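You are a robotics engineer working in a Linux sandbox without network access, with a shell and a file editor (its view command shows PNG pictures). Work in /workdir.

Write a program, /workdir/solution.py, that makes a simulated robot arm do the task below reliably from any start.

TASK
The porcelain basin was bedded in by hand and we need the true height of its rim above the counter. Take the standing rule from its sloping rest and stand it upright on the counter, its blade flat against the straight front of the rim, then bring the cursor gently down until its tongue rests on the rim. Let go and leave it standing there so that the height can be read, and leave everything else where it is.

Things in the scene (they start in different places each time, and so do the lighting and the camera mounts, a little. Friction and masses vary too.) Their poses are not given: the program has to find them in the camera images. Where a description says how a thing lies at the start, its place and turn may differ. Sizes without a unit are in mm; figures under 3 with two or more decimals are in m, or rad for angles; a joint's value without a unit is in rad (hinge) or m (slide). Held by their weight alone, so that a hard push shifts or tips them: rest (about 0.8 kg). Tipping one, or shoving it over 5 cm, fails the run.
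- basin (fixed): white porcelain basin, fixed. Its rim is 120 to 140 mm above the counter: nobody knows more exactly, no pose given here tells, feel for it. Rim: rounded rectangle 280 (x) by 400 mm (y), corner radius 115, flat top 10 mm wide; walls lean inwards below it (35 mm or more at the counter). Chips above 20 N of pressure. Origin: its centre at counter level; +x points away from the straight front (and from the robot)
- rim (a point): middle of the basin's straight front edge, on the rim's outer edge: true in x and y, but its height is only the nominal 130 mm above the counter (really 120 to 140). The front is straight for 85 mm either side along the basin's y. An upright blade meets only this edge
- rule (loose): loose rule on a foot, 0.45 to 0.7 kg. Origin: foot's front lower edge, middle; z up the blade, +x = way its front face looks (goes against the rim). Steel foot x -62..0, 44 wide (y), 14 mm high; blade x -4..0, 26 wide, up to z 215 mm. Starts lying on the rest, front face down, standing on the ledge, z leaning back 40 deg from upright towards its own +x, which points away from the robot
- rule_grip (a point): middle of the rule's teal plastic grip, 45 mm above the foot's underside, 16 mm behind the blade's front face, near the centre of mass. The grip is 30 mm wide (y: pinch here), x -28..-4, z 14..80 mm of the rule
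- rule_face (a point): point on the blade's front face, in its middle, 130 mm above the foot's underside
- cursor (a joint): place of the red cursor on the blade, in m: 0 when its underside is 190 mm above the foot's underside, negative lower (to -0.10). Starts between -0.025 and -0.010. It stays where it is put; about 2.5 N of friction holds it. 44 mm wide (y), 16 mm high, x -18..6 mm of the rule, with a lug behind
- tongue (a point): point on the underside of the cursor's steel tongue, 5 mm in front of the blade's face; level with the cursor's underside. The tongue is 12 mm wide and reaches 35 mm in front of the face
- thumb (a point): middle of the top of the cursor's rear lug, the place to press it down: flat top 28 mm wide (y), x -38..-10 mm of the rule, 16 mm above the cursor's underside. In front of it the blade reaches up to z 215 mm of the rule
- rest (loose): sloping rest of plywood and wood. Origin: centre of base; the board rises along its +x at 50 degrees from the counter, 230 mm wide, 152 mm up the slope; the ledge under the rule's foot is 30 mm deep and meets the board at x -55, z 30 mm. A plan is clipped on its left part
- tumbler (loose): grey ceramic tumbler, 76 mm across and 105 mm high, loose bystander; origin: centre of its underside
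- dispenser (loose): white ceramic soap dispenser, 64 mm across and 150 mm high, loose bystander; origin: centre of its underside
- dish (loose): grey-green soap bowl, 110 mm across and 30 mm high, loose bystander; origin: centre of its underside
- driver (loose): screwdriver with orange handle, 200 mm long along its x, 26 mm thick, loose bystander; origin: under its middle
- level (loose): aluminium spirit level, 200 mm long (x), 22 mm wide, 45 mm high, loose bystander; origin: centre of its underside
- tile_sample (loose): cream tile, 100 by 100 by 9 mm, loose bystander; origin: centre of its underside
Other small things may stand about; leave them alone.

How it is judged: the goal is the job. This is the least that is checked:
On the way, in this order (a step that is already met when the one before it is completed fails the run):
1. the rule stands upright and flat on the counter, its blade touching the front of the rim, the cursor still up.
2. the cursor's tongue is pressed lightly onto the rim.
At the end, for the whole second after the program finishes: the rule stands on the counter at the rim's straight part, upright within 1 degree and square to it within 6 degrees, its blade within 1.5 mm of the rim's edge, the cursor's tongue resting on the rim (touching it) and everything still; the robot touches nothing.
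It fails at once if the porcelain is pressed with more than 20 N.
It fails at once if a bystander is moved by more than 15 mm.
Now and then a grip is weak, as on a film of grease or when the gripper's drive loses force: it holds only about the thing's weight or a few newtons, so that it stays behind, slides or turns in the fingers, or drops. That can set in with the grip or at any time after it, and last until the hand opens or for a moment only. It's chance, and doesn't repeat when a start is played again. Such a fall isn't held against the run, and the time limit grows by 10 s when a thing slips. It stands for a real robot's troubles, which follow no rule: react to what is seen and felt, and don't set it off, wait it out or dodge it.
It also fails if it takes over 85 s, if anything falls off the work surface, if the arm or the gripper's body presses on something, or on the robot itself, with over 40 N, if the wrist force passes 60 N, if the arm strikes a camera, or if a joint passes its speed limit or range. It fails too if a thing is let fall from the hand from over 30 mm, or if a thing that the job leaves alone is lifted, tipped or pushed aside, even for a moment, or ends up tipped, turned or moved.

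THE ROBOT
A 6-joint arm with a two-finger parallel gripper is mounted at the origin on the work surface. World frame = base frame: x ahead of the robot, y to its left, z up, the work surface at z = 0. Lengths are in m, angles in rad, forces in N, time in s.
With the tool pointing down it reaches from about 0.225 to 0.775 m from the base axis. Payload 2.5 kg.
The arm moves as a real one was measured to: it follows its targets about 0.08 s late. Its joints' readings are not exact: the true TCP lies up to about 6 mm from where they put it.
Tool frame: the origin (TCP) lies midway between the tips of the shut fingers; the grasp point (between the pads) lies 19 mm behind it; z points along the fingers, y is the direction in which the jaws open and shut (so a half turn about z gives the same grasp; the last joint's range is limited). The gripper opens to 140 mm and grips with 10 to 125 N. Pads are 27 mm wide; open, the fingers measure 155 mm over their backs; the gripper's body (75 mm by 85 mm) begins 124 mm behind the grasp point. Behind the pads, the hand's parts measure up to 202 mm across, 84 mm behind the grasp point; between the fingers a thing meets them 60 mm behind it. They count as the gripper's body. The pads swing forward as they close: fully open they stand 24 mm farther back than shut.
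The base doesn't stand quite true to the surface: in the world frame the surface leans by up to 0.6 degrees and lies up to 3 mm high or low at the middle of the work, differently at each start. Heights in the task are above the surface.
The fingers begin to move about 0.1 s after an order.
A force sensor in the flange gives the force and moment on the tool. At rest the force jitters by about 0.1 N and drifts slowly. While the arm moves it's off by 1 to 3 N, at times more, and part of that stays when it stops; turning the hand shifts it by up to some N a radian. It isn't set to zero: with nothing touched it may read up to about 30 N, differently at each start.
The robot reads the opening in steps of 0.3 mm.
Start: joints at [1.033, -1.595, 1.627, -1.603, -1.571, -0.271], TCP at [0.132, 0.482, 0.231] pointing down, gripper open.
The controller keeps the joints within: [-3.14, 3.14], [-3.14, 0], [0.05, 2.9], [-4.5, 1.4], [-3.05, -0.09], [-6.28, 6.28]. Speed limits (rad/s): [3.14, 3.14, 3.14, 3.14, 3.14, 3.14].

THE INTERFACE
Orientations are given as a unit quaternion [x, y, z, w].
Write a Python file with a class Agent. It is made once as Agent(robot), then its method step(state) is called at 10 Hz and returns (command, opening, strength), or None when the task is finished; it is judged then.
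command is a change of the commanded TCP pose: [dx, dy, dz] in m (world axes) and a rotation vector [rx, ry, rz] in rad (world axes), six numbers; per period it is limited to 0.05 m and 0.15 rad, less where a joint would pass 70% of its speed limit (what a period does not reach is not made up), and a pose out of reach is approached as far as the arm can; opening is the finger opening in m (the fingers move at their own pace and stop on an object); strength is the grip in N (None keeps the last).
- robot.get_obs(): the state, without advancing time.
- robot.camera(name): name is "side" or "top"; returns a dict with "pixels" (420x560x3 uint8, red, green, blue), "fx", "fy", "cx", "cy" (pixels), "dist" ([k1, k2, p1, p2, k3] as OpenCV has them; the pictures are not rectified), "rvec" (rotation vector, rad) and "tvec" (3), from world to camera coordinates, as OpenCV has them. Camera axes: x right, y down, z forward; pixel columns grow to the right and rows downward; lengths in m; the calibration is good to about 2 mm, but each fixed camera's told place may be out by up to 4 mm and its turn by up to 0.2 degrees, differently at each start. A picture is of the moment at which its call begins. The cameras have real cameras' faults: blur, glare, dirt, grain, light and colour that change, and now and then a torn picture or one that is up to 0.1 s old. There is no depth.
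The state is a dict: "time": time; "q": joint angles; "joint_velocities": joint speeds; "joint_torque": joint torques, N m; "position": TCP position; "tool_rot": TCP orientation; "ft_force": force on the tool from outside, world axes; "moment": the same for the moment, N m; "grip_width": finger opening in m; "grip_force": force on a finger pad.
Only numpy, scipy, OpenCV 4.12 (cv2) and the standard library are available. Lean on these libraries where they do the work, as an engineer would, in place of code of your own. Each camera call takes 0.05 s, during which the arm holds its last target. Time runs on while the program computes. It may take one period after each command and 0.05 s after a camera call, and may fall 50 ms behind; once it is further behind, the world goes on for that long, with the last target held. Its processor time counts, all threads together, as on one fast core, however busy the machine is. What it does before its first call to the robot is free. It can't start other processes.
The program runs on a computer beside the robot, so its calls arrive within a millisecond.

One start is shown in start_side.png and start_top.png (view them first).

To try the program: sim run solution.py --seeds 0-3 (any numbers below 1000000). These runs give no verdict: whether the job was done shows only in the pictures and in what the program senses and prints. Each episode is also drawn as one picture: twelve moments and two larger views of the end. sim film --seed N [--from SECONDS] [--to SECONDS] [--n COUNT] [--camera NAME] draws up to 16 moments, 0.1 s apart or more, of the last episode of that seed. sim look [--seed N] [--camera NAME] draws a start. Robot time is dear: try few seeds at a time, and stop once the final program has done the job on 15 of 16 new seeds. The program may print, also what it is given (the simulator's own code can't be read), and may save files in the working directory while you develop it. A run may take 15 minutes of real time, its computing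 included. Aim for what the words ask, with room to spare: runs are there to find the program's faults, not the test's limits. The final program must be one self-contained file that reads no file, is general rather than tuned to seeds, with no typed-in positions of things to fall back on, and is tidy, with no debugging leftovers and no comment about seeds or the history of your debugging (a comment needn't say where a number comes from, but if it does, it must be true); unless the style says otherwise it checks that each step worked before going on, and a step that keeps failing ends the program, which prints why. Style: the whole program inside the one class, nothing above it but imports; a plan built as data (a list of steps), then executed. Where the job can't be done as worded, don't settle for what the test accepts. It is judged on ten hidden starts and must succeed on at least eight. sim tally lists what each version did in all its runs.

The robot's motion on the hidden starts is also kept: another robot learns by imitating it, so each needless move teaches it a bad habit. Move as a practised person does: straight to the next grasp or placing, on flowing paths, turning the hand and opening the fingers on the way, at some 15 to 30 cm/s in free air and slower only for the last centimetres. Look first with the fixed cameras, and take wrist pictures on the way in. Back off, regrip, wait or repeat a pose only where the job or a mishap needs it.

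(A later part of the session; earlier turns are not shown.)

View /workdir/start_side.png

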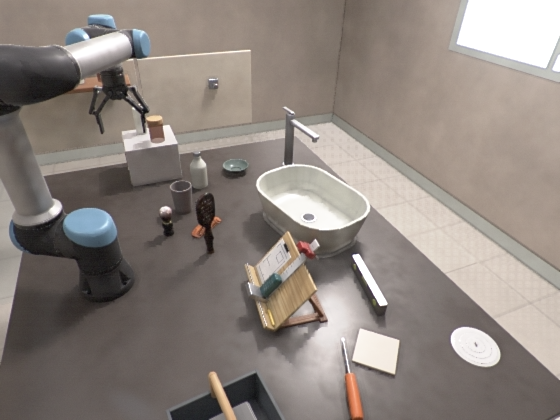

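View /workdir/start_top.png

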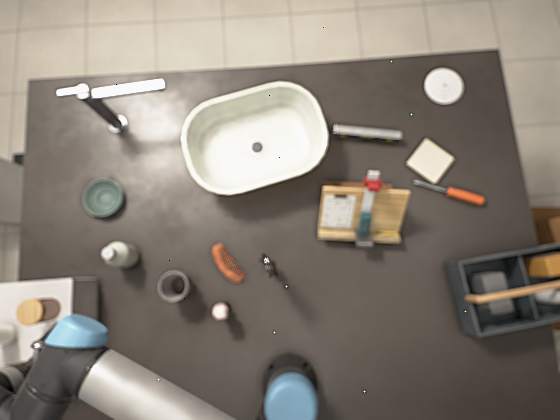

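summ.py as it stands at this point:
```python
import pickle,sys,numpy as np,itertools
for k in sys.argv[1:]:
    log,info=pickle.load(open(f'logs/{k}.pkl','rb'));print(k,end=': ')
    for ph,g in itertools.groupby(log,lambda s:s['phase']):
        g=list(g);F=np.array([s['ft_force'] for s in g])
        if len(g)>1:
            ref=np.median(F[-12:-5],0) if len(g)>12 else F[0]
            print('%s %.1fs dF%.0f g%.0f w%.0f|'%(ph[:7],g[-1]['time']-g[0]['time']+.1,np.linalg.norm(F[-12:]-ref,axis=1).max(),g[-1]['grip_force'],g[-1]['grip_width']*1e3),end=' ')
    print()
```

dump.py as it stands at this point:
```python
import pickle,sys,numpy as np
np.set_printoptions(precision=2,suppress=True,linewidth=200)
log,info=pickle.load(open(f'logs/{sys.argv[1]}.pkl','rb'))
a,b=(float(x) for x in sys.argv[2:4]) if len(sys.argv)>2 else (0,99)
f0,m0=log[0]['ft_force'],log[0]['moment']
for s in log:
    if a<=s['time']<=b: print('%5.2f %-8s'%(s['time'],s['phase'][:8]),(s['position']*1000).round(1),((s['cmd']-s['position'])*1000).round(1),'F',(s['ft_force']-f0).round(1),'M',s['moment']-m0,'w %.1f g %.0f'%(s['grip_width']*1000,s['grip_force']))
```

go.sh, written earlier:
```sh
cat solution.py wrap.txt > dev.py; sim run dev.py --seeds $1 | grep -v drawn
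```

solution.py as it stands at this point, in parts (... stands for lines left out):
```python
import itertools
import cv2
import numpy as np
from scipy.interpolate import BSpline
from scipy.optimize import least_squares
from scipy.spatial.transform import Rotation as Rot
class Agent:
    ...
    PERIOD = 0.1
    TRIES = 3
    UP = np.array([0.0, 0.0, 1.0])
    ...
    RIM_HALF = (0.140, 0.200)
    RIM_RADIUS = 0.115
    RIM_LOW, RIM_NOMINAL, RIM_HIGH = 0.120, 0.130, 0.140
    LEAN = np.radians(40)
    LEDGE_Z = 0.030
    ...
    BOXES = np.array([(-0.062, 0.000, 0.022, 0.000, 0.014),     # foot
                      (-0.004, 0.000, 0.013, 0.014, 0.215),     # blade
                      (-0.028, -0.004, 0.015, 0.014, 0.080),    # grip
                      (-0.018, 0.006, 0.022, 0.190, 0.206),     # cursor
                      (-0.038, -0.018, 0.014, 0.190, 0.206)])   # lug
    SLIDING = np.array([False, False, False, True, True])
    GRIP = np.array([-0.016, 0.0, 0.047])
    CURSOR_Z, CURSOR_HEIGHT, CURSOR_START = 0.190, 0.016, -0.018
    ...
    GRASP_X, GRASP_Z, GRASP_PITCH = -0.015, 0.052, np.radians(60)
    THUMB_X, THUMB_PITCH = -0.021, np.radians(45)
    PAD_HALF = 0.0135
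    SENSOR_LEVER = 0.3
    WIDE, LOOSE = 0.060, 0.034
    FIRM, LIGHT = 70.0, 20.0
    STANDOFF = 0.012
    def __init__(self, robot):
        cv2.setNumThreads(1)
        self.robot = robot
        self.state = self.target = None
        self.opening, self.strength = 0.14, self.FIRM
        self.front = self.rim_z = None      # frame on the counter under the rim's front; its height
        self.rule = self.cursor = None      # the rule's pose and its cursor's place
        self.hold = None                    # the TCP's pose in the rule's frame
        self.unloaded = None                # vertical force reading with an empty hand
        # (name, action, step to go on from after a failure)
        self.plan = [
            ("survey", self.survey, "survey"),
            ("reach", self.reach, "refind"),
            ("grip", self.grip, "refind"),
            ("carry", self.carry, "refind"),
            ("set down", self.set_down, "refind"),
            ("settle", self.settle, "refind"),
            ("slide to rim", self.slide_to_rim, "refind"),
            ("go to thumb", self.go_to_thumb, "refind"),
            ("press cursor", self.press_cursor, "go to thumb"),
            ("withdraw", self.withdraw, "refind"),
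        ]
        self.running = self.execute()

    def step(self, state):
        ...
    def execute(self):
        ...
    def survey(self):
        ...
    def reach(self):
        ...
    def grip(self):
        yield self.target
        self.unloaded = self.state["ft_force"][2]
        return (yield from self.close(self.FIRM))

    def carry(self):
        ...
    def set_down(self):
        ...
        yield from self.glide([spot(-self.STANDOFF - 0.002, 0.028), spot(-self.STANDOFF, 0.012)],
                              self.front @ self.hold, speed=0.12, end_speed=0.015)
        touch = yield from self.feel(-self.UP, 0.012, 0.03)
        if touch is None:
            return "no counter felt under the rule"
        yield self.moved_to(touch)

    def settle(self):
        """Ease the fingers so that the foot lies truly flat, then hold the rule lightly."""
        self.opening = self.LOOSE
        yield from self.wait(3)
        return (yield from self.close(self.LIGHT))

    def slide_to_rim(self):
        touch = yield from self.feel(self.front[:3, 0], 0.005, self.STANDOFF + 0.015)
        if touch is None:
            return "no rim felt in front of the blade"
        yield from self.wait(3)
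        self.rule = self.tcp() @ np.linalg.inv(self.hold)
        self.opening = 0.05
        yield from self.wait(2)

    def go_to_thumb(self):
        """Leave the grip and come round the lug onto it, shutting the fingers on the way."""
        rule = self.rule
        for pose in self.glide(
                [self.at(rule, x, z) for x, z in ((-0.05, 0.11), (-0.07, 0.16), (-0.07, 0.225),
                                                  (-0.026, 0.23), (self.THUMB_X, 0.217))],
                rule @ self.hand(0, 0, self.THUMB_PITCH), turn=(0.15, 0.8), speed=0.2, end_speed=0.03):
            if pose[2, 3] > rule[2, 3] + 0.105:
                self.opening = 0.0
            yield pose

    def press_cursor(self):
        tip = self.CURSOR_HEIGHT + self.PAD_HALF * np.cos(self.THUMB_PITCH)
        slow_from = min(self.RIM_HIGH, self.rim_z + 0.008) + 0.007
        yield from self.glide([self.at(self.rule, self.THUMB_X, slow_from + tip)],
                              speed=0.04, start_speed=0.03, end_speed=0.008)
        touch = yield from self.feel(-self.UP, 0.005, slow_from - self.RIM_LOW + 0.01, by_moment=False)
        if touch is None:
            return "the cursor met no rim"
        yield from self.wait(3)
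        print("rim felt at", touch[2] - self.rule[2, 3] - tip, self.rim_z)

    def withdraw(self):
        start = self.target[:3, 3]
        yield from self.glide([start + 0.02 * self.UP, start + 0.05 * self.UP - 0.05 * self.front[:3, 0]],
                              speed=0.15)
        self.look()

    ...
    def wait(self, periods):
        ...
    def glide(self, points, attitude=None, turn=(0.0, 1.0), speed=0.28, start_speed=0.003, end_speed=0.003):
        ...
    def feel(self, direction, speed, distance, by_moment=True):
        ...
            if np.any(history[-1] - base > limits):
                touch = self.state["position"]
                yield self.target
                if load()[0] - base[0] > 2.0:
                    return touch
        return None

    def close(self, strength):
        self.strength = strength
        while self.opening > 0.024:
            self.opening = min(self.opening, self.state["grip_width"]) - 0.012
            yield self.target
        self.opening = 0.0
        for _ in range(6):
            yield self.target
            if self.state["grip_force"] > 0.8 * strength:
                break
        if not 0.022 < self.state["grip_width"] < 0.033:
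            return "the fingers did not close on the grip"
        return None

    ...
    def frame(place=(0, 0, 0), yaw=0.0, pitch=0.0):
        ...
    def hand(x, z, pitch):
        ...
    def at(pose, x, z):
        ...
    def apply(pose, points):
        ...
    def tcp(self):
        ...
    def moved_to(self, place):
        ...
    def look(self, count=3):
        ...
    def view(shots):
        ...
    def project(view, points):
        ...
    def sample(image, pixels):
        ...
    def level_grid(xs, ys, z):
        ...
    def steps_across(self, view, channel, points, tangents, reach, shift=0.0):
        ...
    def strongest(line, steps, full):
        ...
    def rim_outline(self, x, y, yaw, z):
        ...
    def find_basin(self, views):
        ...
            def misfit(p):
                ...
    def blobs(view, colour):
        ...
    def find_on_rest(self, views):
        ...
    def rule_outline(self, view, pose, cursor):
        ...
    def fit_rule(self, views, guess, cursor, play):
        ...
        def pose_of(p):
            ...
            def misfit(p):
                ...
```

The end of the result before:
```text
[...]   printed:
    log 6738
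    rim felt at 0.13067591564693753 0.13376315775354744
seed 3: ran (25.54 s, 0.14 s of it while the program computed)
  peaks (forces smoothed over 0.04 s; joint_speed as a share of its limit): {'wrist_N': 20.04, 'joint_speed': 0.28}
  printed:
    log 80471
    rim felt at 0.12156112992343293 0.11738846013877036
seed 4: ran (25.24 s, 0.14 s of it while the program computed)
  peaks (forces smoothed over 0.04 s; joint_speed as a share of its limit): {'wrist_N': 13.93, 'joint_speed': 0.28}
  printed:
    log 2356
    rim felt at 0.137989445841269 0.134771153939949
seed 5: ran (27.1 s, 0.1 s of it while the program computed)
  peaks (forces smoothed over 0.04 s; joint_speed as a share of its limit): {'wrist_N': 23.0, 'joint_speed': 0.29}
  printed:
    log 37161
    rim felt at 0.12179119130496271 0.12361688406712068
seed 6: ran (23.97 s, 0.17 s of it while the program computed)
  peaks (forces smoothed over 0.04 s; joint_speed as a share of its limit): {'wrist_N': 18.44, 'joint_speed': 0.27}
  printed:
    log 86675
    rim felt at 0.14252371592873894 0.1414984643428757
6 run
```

```bash
cd /workdir; python3 summ.py 24163 6738 80471 2356 37161 86675; python3 dump.py 24163 4.8 7.6;python3 dump.py 24163 10 16; python3 dump.py 24163 17.5 21; ls -t pics | head -8
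```

```text
24163: reach 5.8s dF11 g0 w60| grip 0.6s dF11 g69 w28| carry 3.0s dF2 g69 w28| set dow 2.1s dF11 g69 w28| settle 0.5s dF2 g21 w29| slide t 3.6s dF10 g0 w49| go to t 1.6s dF3 g0 w0| press c 2.4s dF24 g10 w-0| withdra 0.9s dF14 g0 w-0| 
6738: reach 6.2s dF11 g0 w60| grip 0.6s dF12 g69 w27| carry 3.0s dF2 g69 w27| set dow 1.6s dF15 g69 w27| settle 0.5s dF2 g21 w29| slide t 3.3s dF14 g0 w49| go to t 1.6s dF2 g0 w0| press c 5.1s dF9 g5 w-0| withdra 0.9s dF4 g0 w0| 
80471: reach 6.6s dF7 g0 w60| grip 0.6s dF9 g69 w27| carry 3.2s dF3 g69 w27| set dow 1.8s dF12 g69 w27| settle 0.5s dF2 g21 w29| slide t 3.6s dF17 g0 w49| go to t 1.6s dF3 g0 w0| press c 4.4s dF6 g4 w-0| withdra 0.9s dF3 g0 w-0| 
2356: reach 5.8s dF9 g0 w60| grip 0.6s dF10 g69 w28| carry 2.9s dF2 g69 w28| set dow 1.9s dF8 g69 w28| settle 0.5s dF3 g22 w29| slide t 5.1s dF10 g0 w49| go to t 1.6s dF2 g0 w0| press c 3.6s dF7 g4 w-0| withdra 0.9s dF3 g0 w-0| 
37161: reach 6.3s dF7 g0 w60| grip 0.6s dF11 g69 w27| carry 3.3s dF3 g69 w27| set dow 1.7s dF11 g69 w27| settle 0.5s dF2 g22 w29| slide t 4.5s dF21 g0 w49| go to t 1.6s dF2 g0 w0| press c 5.4s dF8 g4 w-0| withdra 0.9s dF4 g0 w0| 
86675: reach 6.2s dF11 g0 w60| grip 0.6s dF11 g69 w28| carry 2.9s dF3 g69 w27| set dow 1.9s dF17 g69 w27| settle 0.5s dF2 g21 w29| slide t 4.3s dF15 g0 w49| go to t 1.6s dF3 g0 w0| press c 2.7s dF10 g5 w-0| withdra 0.9s dF4 g0 w-0| 
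 4.87 reach    [ 374.1 -237.8   81.2] [ 0.5 -0.1 -0.4] F [-4.   0.9  1.1] M [-0.01 -0.31 -0.04] w 60.0 g 0
 4.97 reach    [ 374.8 -238.    80.6] [ 0.5 -0.1 -0.4] F [-4.6  0.1  0.6] M [ 0.01 -0.3  -0.04] w 60.0 g 0
 5.07 reach    [ 375.5 -238.2   80. ] [ 0.5 -0.1 -0.4] F [-4.8  0.6  0.9] M [ 0.01 -0.3  -0.04] w 60.0 g 0
 5.17 reach    [ 376.2 -238.3   79.5] [ 0.5 -0.1 -0.4] F [-4.6  1.4  1.3] M [ 0.01 -0.31 -0.03] w 60.0 g 0
 5.27 reach    [ 376.8 -238.5   78.9] [ 0.5 -0.1 -0.4] F [-4.6  1.8  0.8] M [ 0.01 -0.3  -0.03] w 60.0 g 0
 5.37 reach    [ 377.5 -238.6   78.3] [ 0.5 -0.1 -0.5] F [-4.7  1.2  1.2] M [ 0.01 -0.31 -0.04] w 60.0 g 0
 5.47 reach    [ 378.2 -238.8   77.7] [ 0.5 -0.1 -0.5] F [-5.   0.8  1.1] M [-0.   -0.3  -0.04] w 60.0 g 0
 5.57 reach    [ 378.8 -239.    77.1] [ 0.5 -0.1 -0.4] F [-4.1  1.3  1.2] M [ 0.01 -0.3  -0.04] w 60.0 g 0
 5.67 reach    [ 379.5 -239.1   76.6] [ 0.5 -0.1 -0.4] F [-5.3  0.7  0.7] M [ 0.   -0.29 -0.05] w 60.0 g 0
 5.77 reach    [ 380.2 -239.2   76. ] [ 0.5 -0.1 -0.4] F [-5.1  0.8  0.9] M [ 0.   -0.3  -0.05] w 60.0 g 0
 5.87 reach    [ 380.9 -239.4   75.4] [ 0.5 -0.1 -0.5] F [-4.7  0.7  0.7] M [ 0.01 -0.27 -0.05] w 60.0 g 0
 5.97 reach    [ 381.3 -239.5   74.9] [ 0.7 -0.1 -0.5] F [-9.3  2.5  6.7] M [0.71 1.16 0.06] w 60.0 g 3
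 6.07 reach    [ 381.6 -239.6   74.7] [ 0.4 -0.  -0.3] F [-9.8  3.  10.8] M [1.13 1.78 0.09] w 60.0 g 5
 6.17 reach    [ 380.5 -239.4   75.7] [-2.9  0.7  2.4] F [-4.5  0.3  0.1] M [-0.02 -0.37 -0.05] w 60.0 g 0
 6.27 grip     [ 378.  -238.8   77.9] [-0.4  0.1  0.2] F [-5.3  1.3  0.7] M [ 0.02 -0.24 -0.04] w 60.0 g 0
 6.37 grip     [ 377.7 -238.7   78.1] [-0.1  0.1 -0. ] F [-5.2  1.  -0.3] M [ 0.01 -0.28 -0.04] w 60.0 g 0
 6.47 grip     [ 377.6 -238.7   78.1] [ 0. -0. -0.] F [-5.   1.4 -0. ] M [ 0.01 -0.29 -0.04] w 48.1 g 0
 6.57 grip     [ 377.6 -238.8   78.2] [-0.   0.1 -0.1] F [-4.1  1.8  0. ] M [ 0.03 -0.3  -0.04] w 36.1 g 0
 6.67 grip     [ 377.7 -239.2   78.7] [-0.1  0.5 -0.6] F [-6.   1.1 12.1] M [0.05 0.93 0.28] w 27.5 g 69
 6.77 grip     [ 377.7 -239.2   78.7] [-0.1  0.5 -0.6] F [-5.9  1.  11.3] M [0.   0.91 0.27] w 27.5 g 69
 6.87 carry    [ 377.6 -238.7   79.3] [0.  0.1 2.2] F [-3.7  1.9 -5.1] M [ 0.02 -0.56 -0.04] w 27.5 g 68
 6.97 carry    [ 377.3 -238.3   83.2] [ 0.3 -0.3  5.6] F [-4.6  1.4 -4.5] M [-0.05 -0.55 -0.03] w 27.5 g 68
 7.07 carry    [ 377.3 -238.3   91.9] [ 0.3 -0.3  9.6] F [-4.5 -0.2 -5.2] M [-0.07 -0.56 -0.05] w 27.5 g 68
 7.17 carry    [ 377.4 -238.3  105.7] [ 0.3 -0.1 13.5] F [-5.1  2.2 -6.2] M [-0.05 -0.54 -0.03] w 27.5 g 68
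 7.27 carry    [ 377.7 -237.9  124.7] [ 0.4  0.4 17.3] F [-4.5 -0.8 -5.7] M [-0.1  -0.55 -0.04] w 27.5 g 68
 7.37 carry    [ 378.4 -236.7  148.4] [ 0.8  1.9 20.6] F [-5.1 -0.  -4. ] M [-0.13 -0.58 -0.04] w 27.5 g 68
 7.47 carry    [ 380.1 -233.   175.2] [ 1.7  4.8 20.8] F [-3.3 -0.9 -3.2] M [-0.16 -0.46 -0.03] w 27.5 g 68
 7.57 carry    [ 383.5 -224.5  201.3] [ 3.5  9.8 18.5] F [-5.7 -0.8 -4.7] M [-0.21 -0.28 -0.03] w 27.5 g 68
10.17 set down [548.4 131.5 100.8] [ 1.3  0.3 -0.6] F [-5.  -0.6 -4.8] M [-0.26  1.73 -0.11] w 27.5 g 69
10.27 set down [550.3 132.   98.2] [ 2.7  0.7 -3.1] F [-4.3 -1.2 -4.9] M [-0.26  1.73 -0.11] w 27.5 g 69
10.37 set down [554.  133.1  92.3] [ 3.9  1.  -5.7] F [-4.3 -0.9 -4.8] M [-0.25  1.71 -0.11] w 27.5 g 69
10.47 set down [558.4 134.4  84. ] [ 3.5  0.9 -5.9] F [-4.1 -0.3 -5.8] M [-0.26  1.73 -0.09] w 27.5 g 69
10.57 set down [561.8 135.4  75.7] [ 2.4  0.6 -4.5] F [-4.6 -0.3 -7.1] M [-0.26  1.74 -0.1 ] w 27.5 g 69
10.67 set down [563.8 136.   69.4] [ 1.5  0.3 -2.9] F [-4.9 -0.3 -6.1] M [-0.27  1.75 -0.11] w 27.5 g 69
10.77 set down [564.8 136.3  65.2] [ 0.9  0.1 -1.2] F [-4.9 -0.5 -6.4] M [-0.27  1.76 -0.11] w 27.5 g 69
10.87 set down [565.1 136.4  63.1] [ 0.6  0.  -0.3] F [-4.5  0.  -5.9] M [-0.27  1.76 -0.1 ] w 27.5 g 69
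10.97 set down [565.2 136.4  61.8] [ 0.5  0.  -0.2] F [-4.3 -0.  -5.7] M [-0.26  1.75 -0.1 ] w 27.5 g 69
11.07 set down [565.2 136.4  60.6] [ 0.5  0.  -0.2] F [-4.4 -0.  -5.9] M [-0.26  1.74 -0.1 ] w 27.5 g 69
11.17 set down [565.2 136.4  59.4] [ 0.5  0.  -0.2] F [-4.1 -0.8 -5.8] M [-0.26  1.74 -0.11] w 27.5 g 69
11.27 set down [565.2 136.4  58.2] [ 0.5  0.  -0.2] F [-4.5 -0.8 -6.3] M [-0.26  1.75 -0.12] w 27.5 g 69
11.37 set down [565.2 136.4  57. ] [ 0.5  0.  -0.2] F [-3.9 -0.4 -5.6] M [-0.26  1.74 -0.11] w 27.5 g 69
11.47 set down [565.2 136.4  55.8] [ 0.5  0.  -0.2] F [-3.7 -0.8 -5.9] M [-0.26  1.73 -0.11] w 27.5 g 69
11.57 set down [565.2 136.4  54.6] [ 0.5  0.  -0.2] F [-4.2 -0.6 -6.3] M [-0.26  1.74 -0.11] w 27.5 g 69
11.67 set down [565.2 136.4  53.4] [ 0.5  0.  -0.2] F [-4.7 -1.3 -6.4] M [-0.26  1.75 -0.11] w 27.5 g 69
11.77 set down [565.2 136.4  52.2] [ 0.5  0.  -0.2] F [-4.4 -0.3 -6.4] M [-0.26  1.75 -0.11] w 27.5 g 69
11.87 set down [565.2 136.4  51. ] [ 0.5  0.  -0.2] F [-4.9 -1.1 -5.9] M [-0.25  1.75 -0.12] w 27.5 g 69
11.97 set down [565.4 136.4  50.2] [ 0.2 -0.  -0.6] F [-5.3 -1.5  0.8] M [ 0.04  1.15 -0.08] w 27.5 g 69
12.07 set down [565.9 136.5  50.1] [-0.3 -0.1 -0.5] F [-6.2 -1.5  4.5] M [ 0.25  0.84 -0.05] w 27.5 g 70
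12.17 set down [565.8 136.4  50.2] [-0.4 -0.   0. ] F [-3.1 -0.6 -0.4] M [ 0.09  0.64 -0.14] w 27.5 g 69
12.27 settle   [565.5 136.4  50.2] [-0.1  0.  -0. ] F [-3.6 -0.6 -1.7] M [-0.06  0.91 -0.16] w 27.5 g 69
12.37 settle   [565.4 136.4  50.2] [-0.  0.  0.] F [-4.7 -0.7 -1.1] M [-0.05  0.99 -0.1 ] w 33.9 g 0
12.47 settle   [565.4 136.4  50.2] [ 0. -0.  0.] F [-4.6 -0.7 -0.8] M [-0.05  0.99 -0.11] w 33.9 g 0
12.57 settle   [565.4 136.4  50.2] [-0. -0. -0.] F [-4.6 -0.8 -0.8] M [-0.04  0.99 -0.11] w 33.9 g 0
12.67 settle   [565.5 136.4  50.3] [-0.1 -0.  -0.2] F [-4.9 -0.1  0.2] M [ 0.    0.82 -0.04] w 29.2 g 21
12.77 slide to [565.7 136.5  50.3] [ 0.2  0.1 -0.2] F [-6.9 -0.6  1.7] M [-0.07  1.08 -0.06] w 29.2 g 21
12.87 slide to [566.1 136.6  50.3] [ 0.3  0.1 -0.1] F [-6.1 -0.6  0.8] M [-0.17  1.09 -0.11] w 29.2 g 21
12.97 slide to [566.6 136.7  50.3] [ 0.3  0.2 -0.2] F [-5.9 -0.6  0.8] M [-0.18  1.09 -0.12] w 29.2 g 21
13.07 slide to [567.1 136.8  50.3] [ 0.3  0.1 -0.1] F [-5.9 -1.   0.9] M [-0.18  1.09 -0.13] w 29.2 g 21
13.17 slide to [567.6 137.   50.3] [ 0.3  0.1 -0.2] F [-6.3 -0.8  1. ] M [-0.18  1.09 -0.12] w 29.2 g 21
13.27 slide to [568.  137.1  50.3] [ 0.3  0.2 -0.1] F [-5.8 -0.4  0.7] M [-0.18  1.09 -0.12] w 29.2 g 21
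13.37 slide to [568.5 137.3  50.3] [ 0.3  0.1 -0.1] F [-5.6 -0.7  1. ] M [-0.18  1.09 -0.12] w 29.2 g 21
13.47 slide to [569.  137.4  50.3] [ 0.3  0.2 -0.1] F [-5.7 -0.8  1.1] M [-0.19  1.1  -0.12] w 29.2 g 21
13.57 slide to [569.4 137.5  50.3] [ 0.3  0.1 -0.1] F [-5.7 -0.8  0.8] M [-0.18  1.1  -0.11] w 29.2 g 21
13.67 slide to [569.9 137.7  50.3] [ 0.3  0.1 -0.1] F [-5.4 -0.6  0.5] M [-0.18  1.1  -0.12] w 29.2 g 21
13.77 slide to [570.4 137.8  50.3] [ 0.3  0.1 -0.1] F [-5.5 -0.4 -0.2] M [-0.18  1.12 -0.12] w 29.2 g 21
13.87 slide to [570.9 137.9  50.3] [ 0.3  0.1 -0.1] F [-5.6 -0.1 -0.4] M [-0.18  1.12 -0.11] w 29.2 g 21
13.97 slide to [571.3 138.1  50.3] [ 0.3  0.1 -0.1] F [-6.4 -0.2 -0.5] M [-0.19  1.12 -0.11] w 29.2 g 21
14.07 slide to [571.8 138.2  50.3] [ 0.3  0.2 -0.1] F [-6.2 -0.6  0.2] M [-0.19  1.12 -0.12] w 29.2 g 21
14.17 slide to [572.3 138.3  50.3] [ 0.3  0.2 -0.1] F [-5.8 -0.5  0.5] M [-0.19  1.12 -0.11] w 29.2 g 21
14.27 slide to [572.8 138.5  50.3] [ 0.3  0.1 -0.1] F [-5.9 -0.6  0.1] M [-0.18  1.12 -0.12] w 29.2 g 21
14.37 slide to [573.3 138.6  50.3] [ 0.3  0.2 -0.1] F [-6.6 -0.6 -0. ] M [-0.19  1.12 -0.12] w 29.2 g 21
14.47 slide to [573.8 138.8  50.3] [ 0.3  0.2 -0.1] F [-6.6 -0.3 -0.5] M [-0.18  1.13 -0.12] w 29.2 g 21
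14.57 slide to [574.2 138.9  50.2] [ 0.3  0.1 -0.1] F [-6.6 -0.5 -0.4] M [-0.19  1.13 -0.11] w 29.2 g 21
14.67 slide to [574.7 139.   50.3] [ 0.3  0.2 -0.1] F [-6.  -0.4 -0.1] M [-0.19  1.13 -0.12] w 29.2 g 21
14.77 slide to [575.2 139.2  50.3] [ 0.3  0.2 -0.1] F [-6.  -0.5 -0.2] M [-0.18  1.13 -0.12] w 29.2 g 21
14.87 slide to [575.7 139.3  50.3] [ 0.3  0.1 -0.1] F [-6.3 -0.4 -0.2] M [-0.19  1.14 -0.11] w 29.2 g 21
14.97 slide to [576.1 139.5  50.2] [ 0.3  0.2 -0.1] F [-6.4 -0.6  0.1] M [-0.19  1.13 -0.11] w 29.2 g 21
15.07 slide to [576.6 139.6  50.3] [ 0.3  0.1 -0.1] F [-6.2 -0.8 -0. ] M [-0.19  1.14 -0.12] w 29.2 g 21
15.17 slide to [577.1 139.7  50.3] [ 0.3  0.2 -0.1] F [-6.5 -1.3  0. ] M [-0.18  1.13 -0.13] w 29.2 g 21
15.27 slide to [577.6 139.9  50.2] [ 0.3  0.2 -0.1] F [-6.4 -0.6 -0.5] M [-0.18  1.15 -0.12] w 29.2 g 21
15.37 slide to [578.1 140.   50.3] [ 0.3  0.1 -0.1] F [-5.9 -1.3 -0.1] M [-0.18  1.14 -0.11] w 29.2 g 21
15.47 slide to [578.5 140.2  50.3] [ 0.3  0.1 -0.1] F [-5.9 -1.3 -0.3] M [-0.19  1.15 -0.12] w 29.2 g 21
15.57 slide to [579.  140.3  50.2] [ 0.3  0.2 -0.1] F [-6.1 -1.  -0.8] M [-0.18  1.16 -0.12] w 29.2 g 21
15.67 slide to [579.5 140.4  50.2] [ 0.4  0.2 -0. ] F [-8.9 -1.7  0.9] M [-0.27  1.55 -0.1 ] w 29.2 g 22
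15.77 slide to [579.7 140.5  50.2] [ 0.2  0.1 -0. ] F [-15.   -2.7   5.4] M [-0.48  2.6  -0.04] w 29.2 g 22
15.87 slide to [579.7 140.5  50.2] [ 0.2  0.1 -0.1] F [-14.9  -2.9   4.9] M [-0.46  2.56 -0.03] w 29.2 g 22
15.97 slide to [579.7 140.5  50.2] [ 0.2  0.1 -0.1] F [-14.9  -2.3   4.9] M [-0.41  2.55 -0.01] w 29.2 g 22
17.57 go to th [548.3 131.3 221. ] [8.5 2.6 2.8] F [-5.4 -0.3 -2.3] M [-0.06  1.33 -0.08] w 0.0 g 0
17.67 go to th [559.1 134.5 223.6] [ 7.1  2.2 -0.8] F [-5.  -0.6 -2.1] M [-0.06  1.32 -0.08] w 0.0 g 0
17.77 go to th [567.4 136.9 221.8] [ 4.4  1.4 -2.9] F [-5.4 -0.1 -1.7] M [-0.07  1.31 -0.08] w 0.0 g 0
17.87 go to th [572.1 138.4 217.9] [ 1.8  0.5 -2.7] F [-3.6 -0.4 -1.9] M [-0.07  1.34 -0.09] w 0.0 g 0
17.97 press cu [573.8 138.9 214.2] [ 0.2  0.  -2.8] F [-4.5 -0.1 -2.6] M [-0.08  1.36 -0.09] w 0.0 g 0
18.07 press cu [573.9 138.9 210.3] [ 0.  -0.  -2.8] F [-4.3  0.1 -1.8] M [-0.08  1.38 -0.09] w 0.0 g 0
18.17 press cu [574.  138.9 206.5] [-0.   0.  -2.9] F [-5.  -0.8 -1.7] M [-0.08  1.37 -0.09] w 0.0 g 0
18.27 press cu [574.  138.9 202.9] [-0.1 -0.  -3.2] F [-5.4 -0.7  0.2] M [ 0.03  1.16 -0.05] w -0.0 g 1
18.37 press cu [574.  138.9 199. ] [-0.1 -0.  -3.3] F [-5.8 -0.7  0.1] M [ 0.02  1.18 -0.04] w -0.0 g 1
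18.47 press cu [574.  138.9 195.1] [-0.1 -0.  -3.2] F [-6.2 -1.   0.6] M [ 0.02  1.2  -0.05] w -0.0 g 1
18.57 press cu [574.  138.9 191.2] [-0.1 -0.  -3.3] F [-6.6 -1.3  0.2] M [ 0.01  1.24 -0.04] w -0.0 g 1
18.67 press cu [574.  138.9 187.3] [-0.1 -0.  -3.3] F [-5.3 -1.2  0.2] M [ 0.    1.25 -0.04] w -0.0 g 1
18.77 press cu [574.  138.9 183.3] [-0.1 -0.  -3.2] F [-6.3 -0.1  0.1] M [-0.01  1.29 -0.04] w -0.0 g 1
18.87 press cu [574.  138.9 179.4] [-0.1 -0.  -3.2] F [-6.4 -1.   0.9] M [-0.01  1.31 -0.04] w -0.0 g 1
18.97 press cu [574.  138.9 175.5] [-0.1  0.  -3.2] F [-6.3 -1.1 -0.1] M [-0.02  1.34 -0.04] w -0.0 g 1
19.07 press cu [574.  138.9 171.5] [-0.1 -0.  -3.2] F [-7.  -1.5 -0.3] M [-0.02  1.36 -0.04] w -0.0 g 1
19.17 press cu [574.  138.9 167.6] [-0.1 -0.  -3.2] F [-7.4 -1.7  0.6] M [-0.03  1.37 -0.04] w -0.0 g 1
19.27 press cu [574.  138.9 163.7] [-0.1  0.  -3.2] F [-6.2 -1.2 -0.4] M [-0.03  1.42 -0.04] w -0.0 g 1
19.37 press cu [574.  138.9 159.8] [-0.1 -0.  -3.1] F [-6.1 -1.2 -0.2] M [-0.04  1.45 -0.02] w -0.0 g 1
19.47 press cu [574.  138.9 156.3] [-0.1  0.  -2. ] F [-6.7 -1.7 -0.2] M [-0.05  1.37 -0.08] w -0.0 g 1
19.57 press cu [574.1 138.9 154.8] [-0.1  0.  -0.9] F [-9.7 -2.   4.5] M [ 0.06  1.14 -0.04] w -0.0 g 3
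19.67 press cu [574.2 138.9 154.6] [-0.3  0.  -1.3] F [-14.3  -2.6   8.3] M [0.09 1.35 0.05] w -0.0 g 5
19.77 press cu [574.3 138.9 154.5] [-0.4  0.  -1.6] F [-17.7  -3.7  11.4] M [0.13 1.44 0.11] w -0.0 g 7
19.87 press cu [574.5 138.8 154.3] [-0.5  0.  -1.9] F [-21.3  -4.6  15.2] M [0.18 1.55 0.17] w -0.0 g 9
19.97 press cu [574.5 138.9 154.2] [-0.6  0.  -1.8] F [-23.7  -4.8  17.6] M [0.19 1.69 0.23] w -0.0 g 10
20.07 press cu [574.5 138.9 154.2] [-0.6 -0.  -1.8] F [-24.   -5.1  17.6] M [0.19 1.71 0.22] w -0.0 g 10
20.17 press cu [574.5 138.9 154.2] [-0.6 -0.  -1.8] F [-23.8  -5.   17.1] M [0.18 1.71 0.22] w -0.0 g 10
20.27 press cu [574.5 138.9 154.2] [-0.6 -0.  -1.8] F [-23.7  -4.9  17.2] M [0.18 1.71 0.22] w -0.0 g 10
20.37 withdraw [574.3 138.8 154.6] [-0.6 -0.   0.4] F [-12.6  -2.6   6.6] M [0.04 1.31 0.01] w -0.0 g 5
20.47 withdraw [573.  138.6 157. ] [-1.5 -0.4  4.9] F [-3.8 -1.  -3.9] M [-0.1   1.43 -0.09] w -0.0 g 0
20.57 withdraw [569.5 137.6 164.3] [-4.6 -1.3  7.3] F [-4.1 -1.1 -3.1] M [-0.08  1.37 -0.09] w -0.0 g 0
20.67 withdraw [562.1 135.4 174.1] [-7.4 -2.1  7.6] F [-4.6 -0.5 -2.3] M [-0.07  1.35 -0.1 ] w -0.0 g 0
20.77 withdraw [552.4 132.6 183.5] [-7.5 -2.1  6. ] F [-4.6 -0.8 -2.7] M [-0.07  1.35 -0.09] w -0.0 g 0
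20.87 withdraw [543.2 129.9 191. ] [-6.3 -1.7  4.2] F [-5.  -1.5 -3.3] M [-0.08  1.38 -0.08] w -0.0 g 0
20.97 withdraw [535.7 127.8 196.3] [-4.7 -1.3  2.9] F [-4.5 -1.  -2.4] M [-0.08  1.39 -0.08] w -0.0 g 0
film_23_6.png
film_23_5.png
film_23_4.png
film_23_3.png
film_23_2.png
film_23_1.png
z.png
film_17_0.png
```

```bash
cd /workdir; cat > tf.py <<'E'
import pickle,sys,numpy as np,cv2
from solution import Agent,Rot
np.set_printoptions(precision=1,suppress=True)
A=Agent(None);rows=[]
for k in sys.argv[1:]:
    log,info=pickle.load(open(f'logs/{k}.pkl','rb'));r=[]
    for ph,sh,st in info['shots'][1:3]:
        vs=[A.view(sh[n]) for n in('top','side')];A.state=st
        if ph=='carry': g=A.tcp()@np.linalg.inv(st['hold']);c=st['cursor']
        else: g=st['rule'];c=log[-12]['position'][2]-g[2,3]-0.0255-0.19
        P,c2=A.fit_rule(vs,g,c,(.05,.05,.02,.005,.005,.005))
        D=np.linalg.inv(g)@P
        print(k,ph,(A.apply(D,A.GRIP)-A.GRIP)*1e3,np.degrees(Rot.from_matrix(D[:3,:3]).as_rotvec()),'cur %.1f %.1f'%(c*1e3,c2*1e3),'face-rim %.1f'%(1e3*(np.linalg.inv(st['front'])@P@[0,0,.13,1])[0]))
        for v in vs:
            uv=A.project(v,A.apply(P,A.rule_outline(v,P,c2)[0]));W,S=96,3
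            x,y=(uv.mean(0)-W/2).astype(int)
            im=cv2.resize(v['pixels'][y:y+W,x:x+W,::-1],None,fx=S,fy=S,interpolation=cv2.INTER_CUBIC)
            for u in uv: cv2.circle(im,tuple(np.round((u-(x,y)+.5)*S-.5).astype(int)),1,(255,0,255),-1)
            r.append(im)
    rows.append(np.hstack(r))
cv2.imwrite('pics/z.png',np.vstack(rows))
E
python3 tf.py 24163 6738 80471 2356 37161 86675
```

View /workdir/pics/z.png

```text
24163 carry [-1.2  7.2 -1.5] [ 0.2  1.  -0.1] cur -10.9 -17.5 face-rim -30.3
24163 withdraw [-0.   6.9 -1.7] [0.1 0.3 0.3] cur -59.5 -69.1 face-rim 3.0
6738 carry [-3.4  2.5 -1.9] [ 2.2 -0.6 -0.9] cur -13.3 -11.1 face-rim -34.9
6738 withdraw [0.2 3.  2.6] [-0.7 -1.3 -1.2] cur -59.3 -65.7 face-rim -0.3
80471 carry [ 0.6  1.9 -0.5] [ 0.  -1.2 -1.1] cur -14.4 -22.6 face-rim -31.8
80471 withdraw [-1.1  2.9 -0.3] [ 0.2 -0.7 -0.6] cur -68.5 -76.3 face-rim 0.4
2356 carry [-2.9 -3.   2.4] [-1.6  0.1 -1.5] cur -11.6 -13.7 face-rim -33.3
2356 withdraw [-5.   0.7 -1.9] [-1.1 -0.3 -0.5] cur -52.1 -57.4 face-rim 4.4
37161 carry [-1.9  3.5  1.2] [0.2 0.6 0.2] cur -9.9 -15.4 face-rim -31.6
37161 withdraw [-2.9  1.5  2.9] [-0.3  1.1 -0.2] cur -68.3 -78.4 face-rim 5.7
86675 carry [-5.6  1.6  2.8] [-0.6  2.2 -0.9] cur -17.3 -24.0 face-rim -33.0
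86675 withdraw [-1.6  2.8  0.1] [ 1.1 -2.2 -1.2] cur -47.5 -47.4 face-rim 1.5
```

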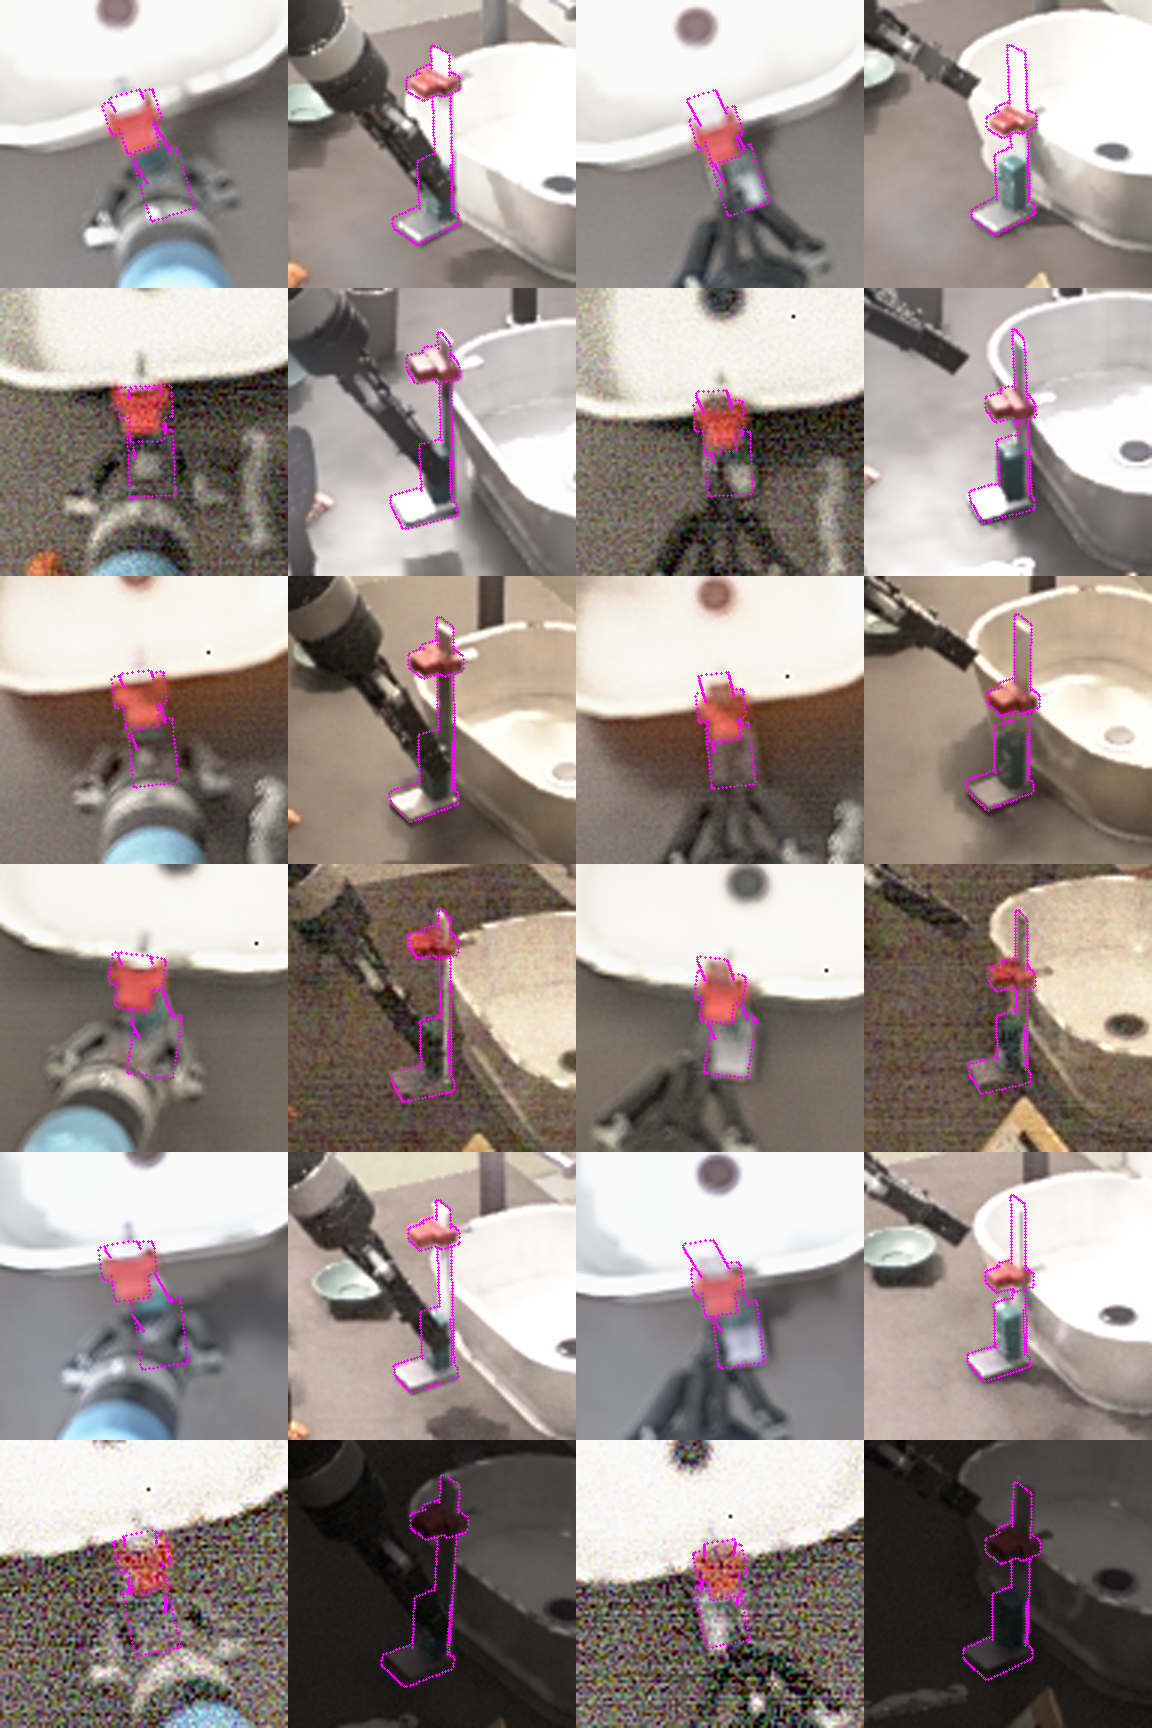

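```bash
cd /workdir; cat > p1.py <<'E'
import re
s=open('solution.py').read()
def rep(name,new):
    global s
    s,n=re.subn(r'    def %s\(.*?(?=\n    def |\n    # ---|\n    @static|\Z)'%name,lambda m:new.strip('\n')+'\n',s,1,flags=re.S); assert n,name
rep('settle','''
    def settle(self):
        """Ease the fingers so that the foot lies truly flat, then hold the rule as it stands."""
        self.opening = self.LOOSE
        yield from self.wait(3)
        return (yield from self.close())
''')
rep('slide_to_rim','''
    def slide_to_rim(self):
        """Bring the blade to the rim with the foot just clear: wedged on the counter, the arm is too stiff."""
        level = self.target[2, 3]
        yield self.moved_to(self.target[:3, 3] + 0.0022 * self.UP)
        yield from self.wait(2)
        touch = yield from self.feel(self.front[:3, 0], 0.008, self.STANDOFF + 0.015)
        if touch is None:
            return "no rim felt in front of the blade"
        for place in np.linspace(self.target[:3, 3], np.r_[touch[:2], level], 4)[1:]:
            yield self.moved_to(place)
        yield from self.wait(3)
        self.rule = self.tcp() @ np.linalg.inv(self.hold)
        self.opening = 0.05
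        yield from self.wait(2)
''')
rep('press_cursor','''
    def press_cursor(self):
        tip = self.CURSOR_HEIGHT + self.PAD_HALF * np.cos(self.THUMB_PITCH)
        slow_from = self.RIM_HIGH + 0.008
        yield from self.glide([self.at(self.rule, self.THUMB_X, slow_from + tip)],
                              speed=0.04, start_speed=0.03, end_speed=0.008)
        touch = yield from self.feel(-self.UP, 0.005, slow_from - self.RIM_LOW + 0.015, sense=self.target[:3, 2])
        if touch is None:
            return "the cursor met no rim"
        yield from self.wait(3)
        print("rim felt at", touch[2] - self.rule[2, 3] - tip, self.rim_z)
''')
rep('feel','''
    def feel(self, direction, speed, distance, sense=None):
        """Creep until something resists along `sense`; return the TCP's place then, or None.

        The moment shows a side load on the long hand sooner than the force does. A rise in
        either is confirmed after stopping, as the sensor errs while the arm moves.
        """
        sense = direction if sense is None else sense
        axis = np.cross(self.SENSOR_LEVER * self.target[:3, 2], -sense)
        axis /= max(axis @ axis, 0.02)
        load = lambda: np.array([-self.state["ft_force"] @ sense, self.state["moment"] @ axis])
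        history = [load()]
        for _ in range(int(distance / speed / self.PERIOD)):
            yield self.moved_to(self.target[:3, 3] + direction * speed * self.PERIOD)
            base = np.median(history[-10:], axis=0)
            history.append(load())
            if np.any(load() - base > (2.2, 1.0)):
                touch = self.state["position"]
                yield self.target
                if load()[0] - base[0] > 1.0 and np.any(load() - base > (3.0, 1.5)):
                    return touch
        return None
''')
s=s.replace('def close(self, strength):\n        self.strength = strength\n','def close(self):\n').replace('0.8 * strength','0.8 * self.strength').replace('self.close(self.FIRM)','self.close()')
open('solution.py','w').write(s)
E
python3 p1.py; sh go.sh 7-16 | tee out.txt; python3 summ.py $(awk '/log/{print $2}' out.txt)
```

```text
seed 7: ran (16.52 s, 0.12 s of it while the program computed)
  peaks (forces smoothed over 0.04 s; joint_speed as a share of its limit): {'wrist_N': 13.38, 'joint_speed': 0.28}
  printed:
    log 47684
    set down: no counter felt under the rule
seed 8: stopped at 16.22 s: the force at the wrist passed 60 N (16.22 s, 0.12 s of it while the program computed)
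  peaks (forces smoothed over 0.04 s; joint_speed as a share of its limit): {'wrist_N': 60.22, 'joint_speed': 0.28}
  printed:
    log 4326
seed 9: ran (24.42 s, 0.12 s of it while the program computed)
  peaks (forces smoothed over 0.04 s; joint_speed as a share of its limit): {'wrist_N': 18.9, 'joint_speed': 0.28}
  printed:
    log 87625
    rim felt at 0.13797992148082938 0.12899038394056783
seed 10: ran (25.83 s, 0.13 s of it while the program computed)
  peaks (forces smoothed over 0.04 s; joint_speed as a share of its limit): {'wrist_N': 14.29, 'joint_speed': 0.27}
  printed:
    log 58464
    rim felt at 0.13337927578871964 0.13527216723491067
seed 11: ran (27.92 s, 0.12 s of it while the program computed)
  peaks (forces smoothed over 0.04 s; joint_speed as a share of its limit): {'wrist_N': 16.23, 'joint_speed': 0.29}
  printed:
    log 32696
    rim felt at 0.12357213007477519 0.12046849070551906
seed 12: ran (23.3 s, 0.1 s of it while the program computed)
  peaks (forces smoothed over 0.04 s; joint_speed as a share of its limit): {'wrist_N': 16.88, 'joint_speed': 0.29}
  printed:
    log 73057
    rim felt at 0.1429474959433947 0.13902952217470924
seed 13: ran (24.51 s, 0.11 s of it while the program computed)
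  peaks (forces smoothed over 0.04 s; joint_speed as a share of its limit): {'wrist_N': 12.37, 'joint_speed': 0.28}
  printed:
    log 45578
    rim felt at 0.13349456351281397 0.12745971264724654
seed 14: ran (24.07 s, 0.17 s of it while the program computed)
  peaks (forces smoothed over 0.04 s; joint_speed as a share of its limit): {'wrist_N': 13.13, 'joint_speed': 0.28}
  printed:
    log 9855
    rim felt at 0.135381771132402 0.1285045533469207
seed 15: ran (26.17 s, 0.07 s of it while the program computed)
  peaks (forces smoothed over 0.04 s; joint_speed as a share of its limit): {'wrist_N': 14.21, 'joint_speed': 0.3}
  printed:
    log 36782
    rim felt at 0.1316974580493765 0.12606235907568203
seed 16: ran (28.22 s, 0.12 s of it while the program computed)
  peaks (forces smoothed over 0.04 s; joint_speed as a share of its limit): {'wrist_N': 15.27, 'joint_speed': 0.3}
  printed:
    log 98549
    rim felt at 0.11858461804831882 0.12420022240916608
10 run
47684: reach 6.4s dF12 g0 w60| grip 0.6s dF10 g69 w27| carry 3.0s dF2 g0 w0| set dow 4.2s dF1 g0 w0| 
4326: reach 6.2s dF10 g0 w60| grip 0.6s dF6 g69 w27| carry 3.5s dF2 g69 w27| set dow 2.0s dF13 g69 w27| settle 0.5s dF2 g70 w27| slide t 2.1s dF1 g16 w29| 
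87625: reach 6.2s dF7 g0 w60| grip 0.6s dF9 g69 w28| carry 3.0s dF3 g69 w27| set dow 2.1s dF13 g69 w27| settle 0.5s dF4 g70 w27| slide t 3.4s dF18 g0 w49| go to t 1.6s dF3 g0 w0| press c 3.8s dF9 g4 w-0| withdra 0.9s dF3 g0 w-0| 
58464: reach 6.2s dF14 g0 w60| grip 0.6s dF11 g69 w27| carry 3.2s dF4 g69 w27| set dow 1.8s dF12 g69 w27| settle 0.5s dF4 g70 w27| slide t 4.0s dF11 g0 w49| go to t 1.6s dF2 g0 w0| press c 4.7s dF6 g3 w-0| withdra 0.9s dF2 g0 w-0| 
32696: reach 6.6s dF6 g0 w60| grip 0.6s dF9 g70 w27| carry 3.3s dF3 g69 w27| set dow 2.0s dF9 g69 w27| settle 0.5s dF3 g70 w27| slide t 3.4s dF16 g0 w49| go to t 1.6s dF3 g0 w0| press c 6.7s dF4 g3 w0| withdra 0.9s dF3 g0 w-0| 
73057: reach 6.1s dF7 g0 w60| grip 0.6s dF11 g69 w28| carry 2.9s dF2 g69 w27| set dow 2.0s dF13 g69 w27| settle 0.5s dF4 g69 w28| slide t 3.6s dF18 g0 w49| go to t 1.6s dF3 g0 w0| press c 2.8s dF5 g3 w-0| withdra 0.9s dF3 g0 w0| 
45578: reach 5.9s dF7 g0 w60| grip 0.6s dF9 g69 w27| carry 3.1s dF3 g69 w27| set dow 1.8s dF10 g69 w27| settle 0.5s dF3 g70 w27| slide t 3.1s dF14 g0 w49| go to t 1.6s dF3 g0 w0| press c 4.7s dF5 g3 w-0| withdra 0.9s dF2 g0 w-0| 
9855: reach 5.9s dF8 g0 w60| grip 0.6s dF9 g69 w27| carry 2.7s dF3 g69 w27| set dow 1.9s dF9 g69 w27| settle 0.5s dF5 g69 w27| slide t 3.3s dF15 g0 w49| go to t 1.6s dF2 g0 w0| press c 4.3s dF5 g3 w-0| withdra 0.9s dF3 g0 w0| 
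36782: reach 6.6s dF8 g0 w60| grip 0.6s dF10 g68 w27| carry 3.5s dF4 g68 w27| set dow 1.8s dF9 g69 w27| settle 0.5s dF3 g70 w27| slide t 3.3s dF13 g0 w49| go to t 1.6s dF3 g0 w0| press c 5.1s dF6 g4 w-0| withdra 0.9s dF3 g0 w0| 
98549: reach 6.1s dF10 g0 w60| grip 0.6s dF10 g69 w28| carry 3.1s dF2 g77 w27| set dow 1.4s dF12 g77 w27| settle 0.5s dF4 g70 w27| slide t 4.0s dF17 g0 w48| go to t 1.6s dF1 g0 w0| press c 7.7s dF7 g4 w-0| withdra 0.9s dF2 g0 w0| 
/workdir/p1.py:5: DeprecationWarning: 'count' is passed as positional argument
  s,n=re.subn(r'    def %s\(.*?(?=\n    def |\n    # ---|\n    @static|\Z)'%name,lambda m:new.strip('\n')+'\n',s,1,flags=re.S); assert n,name
```

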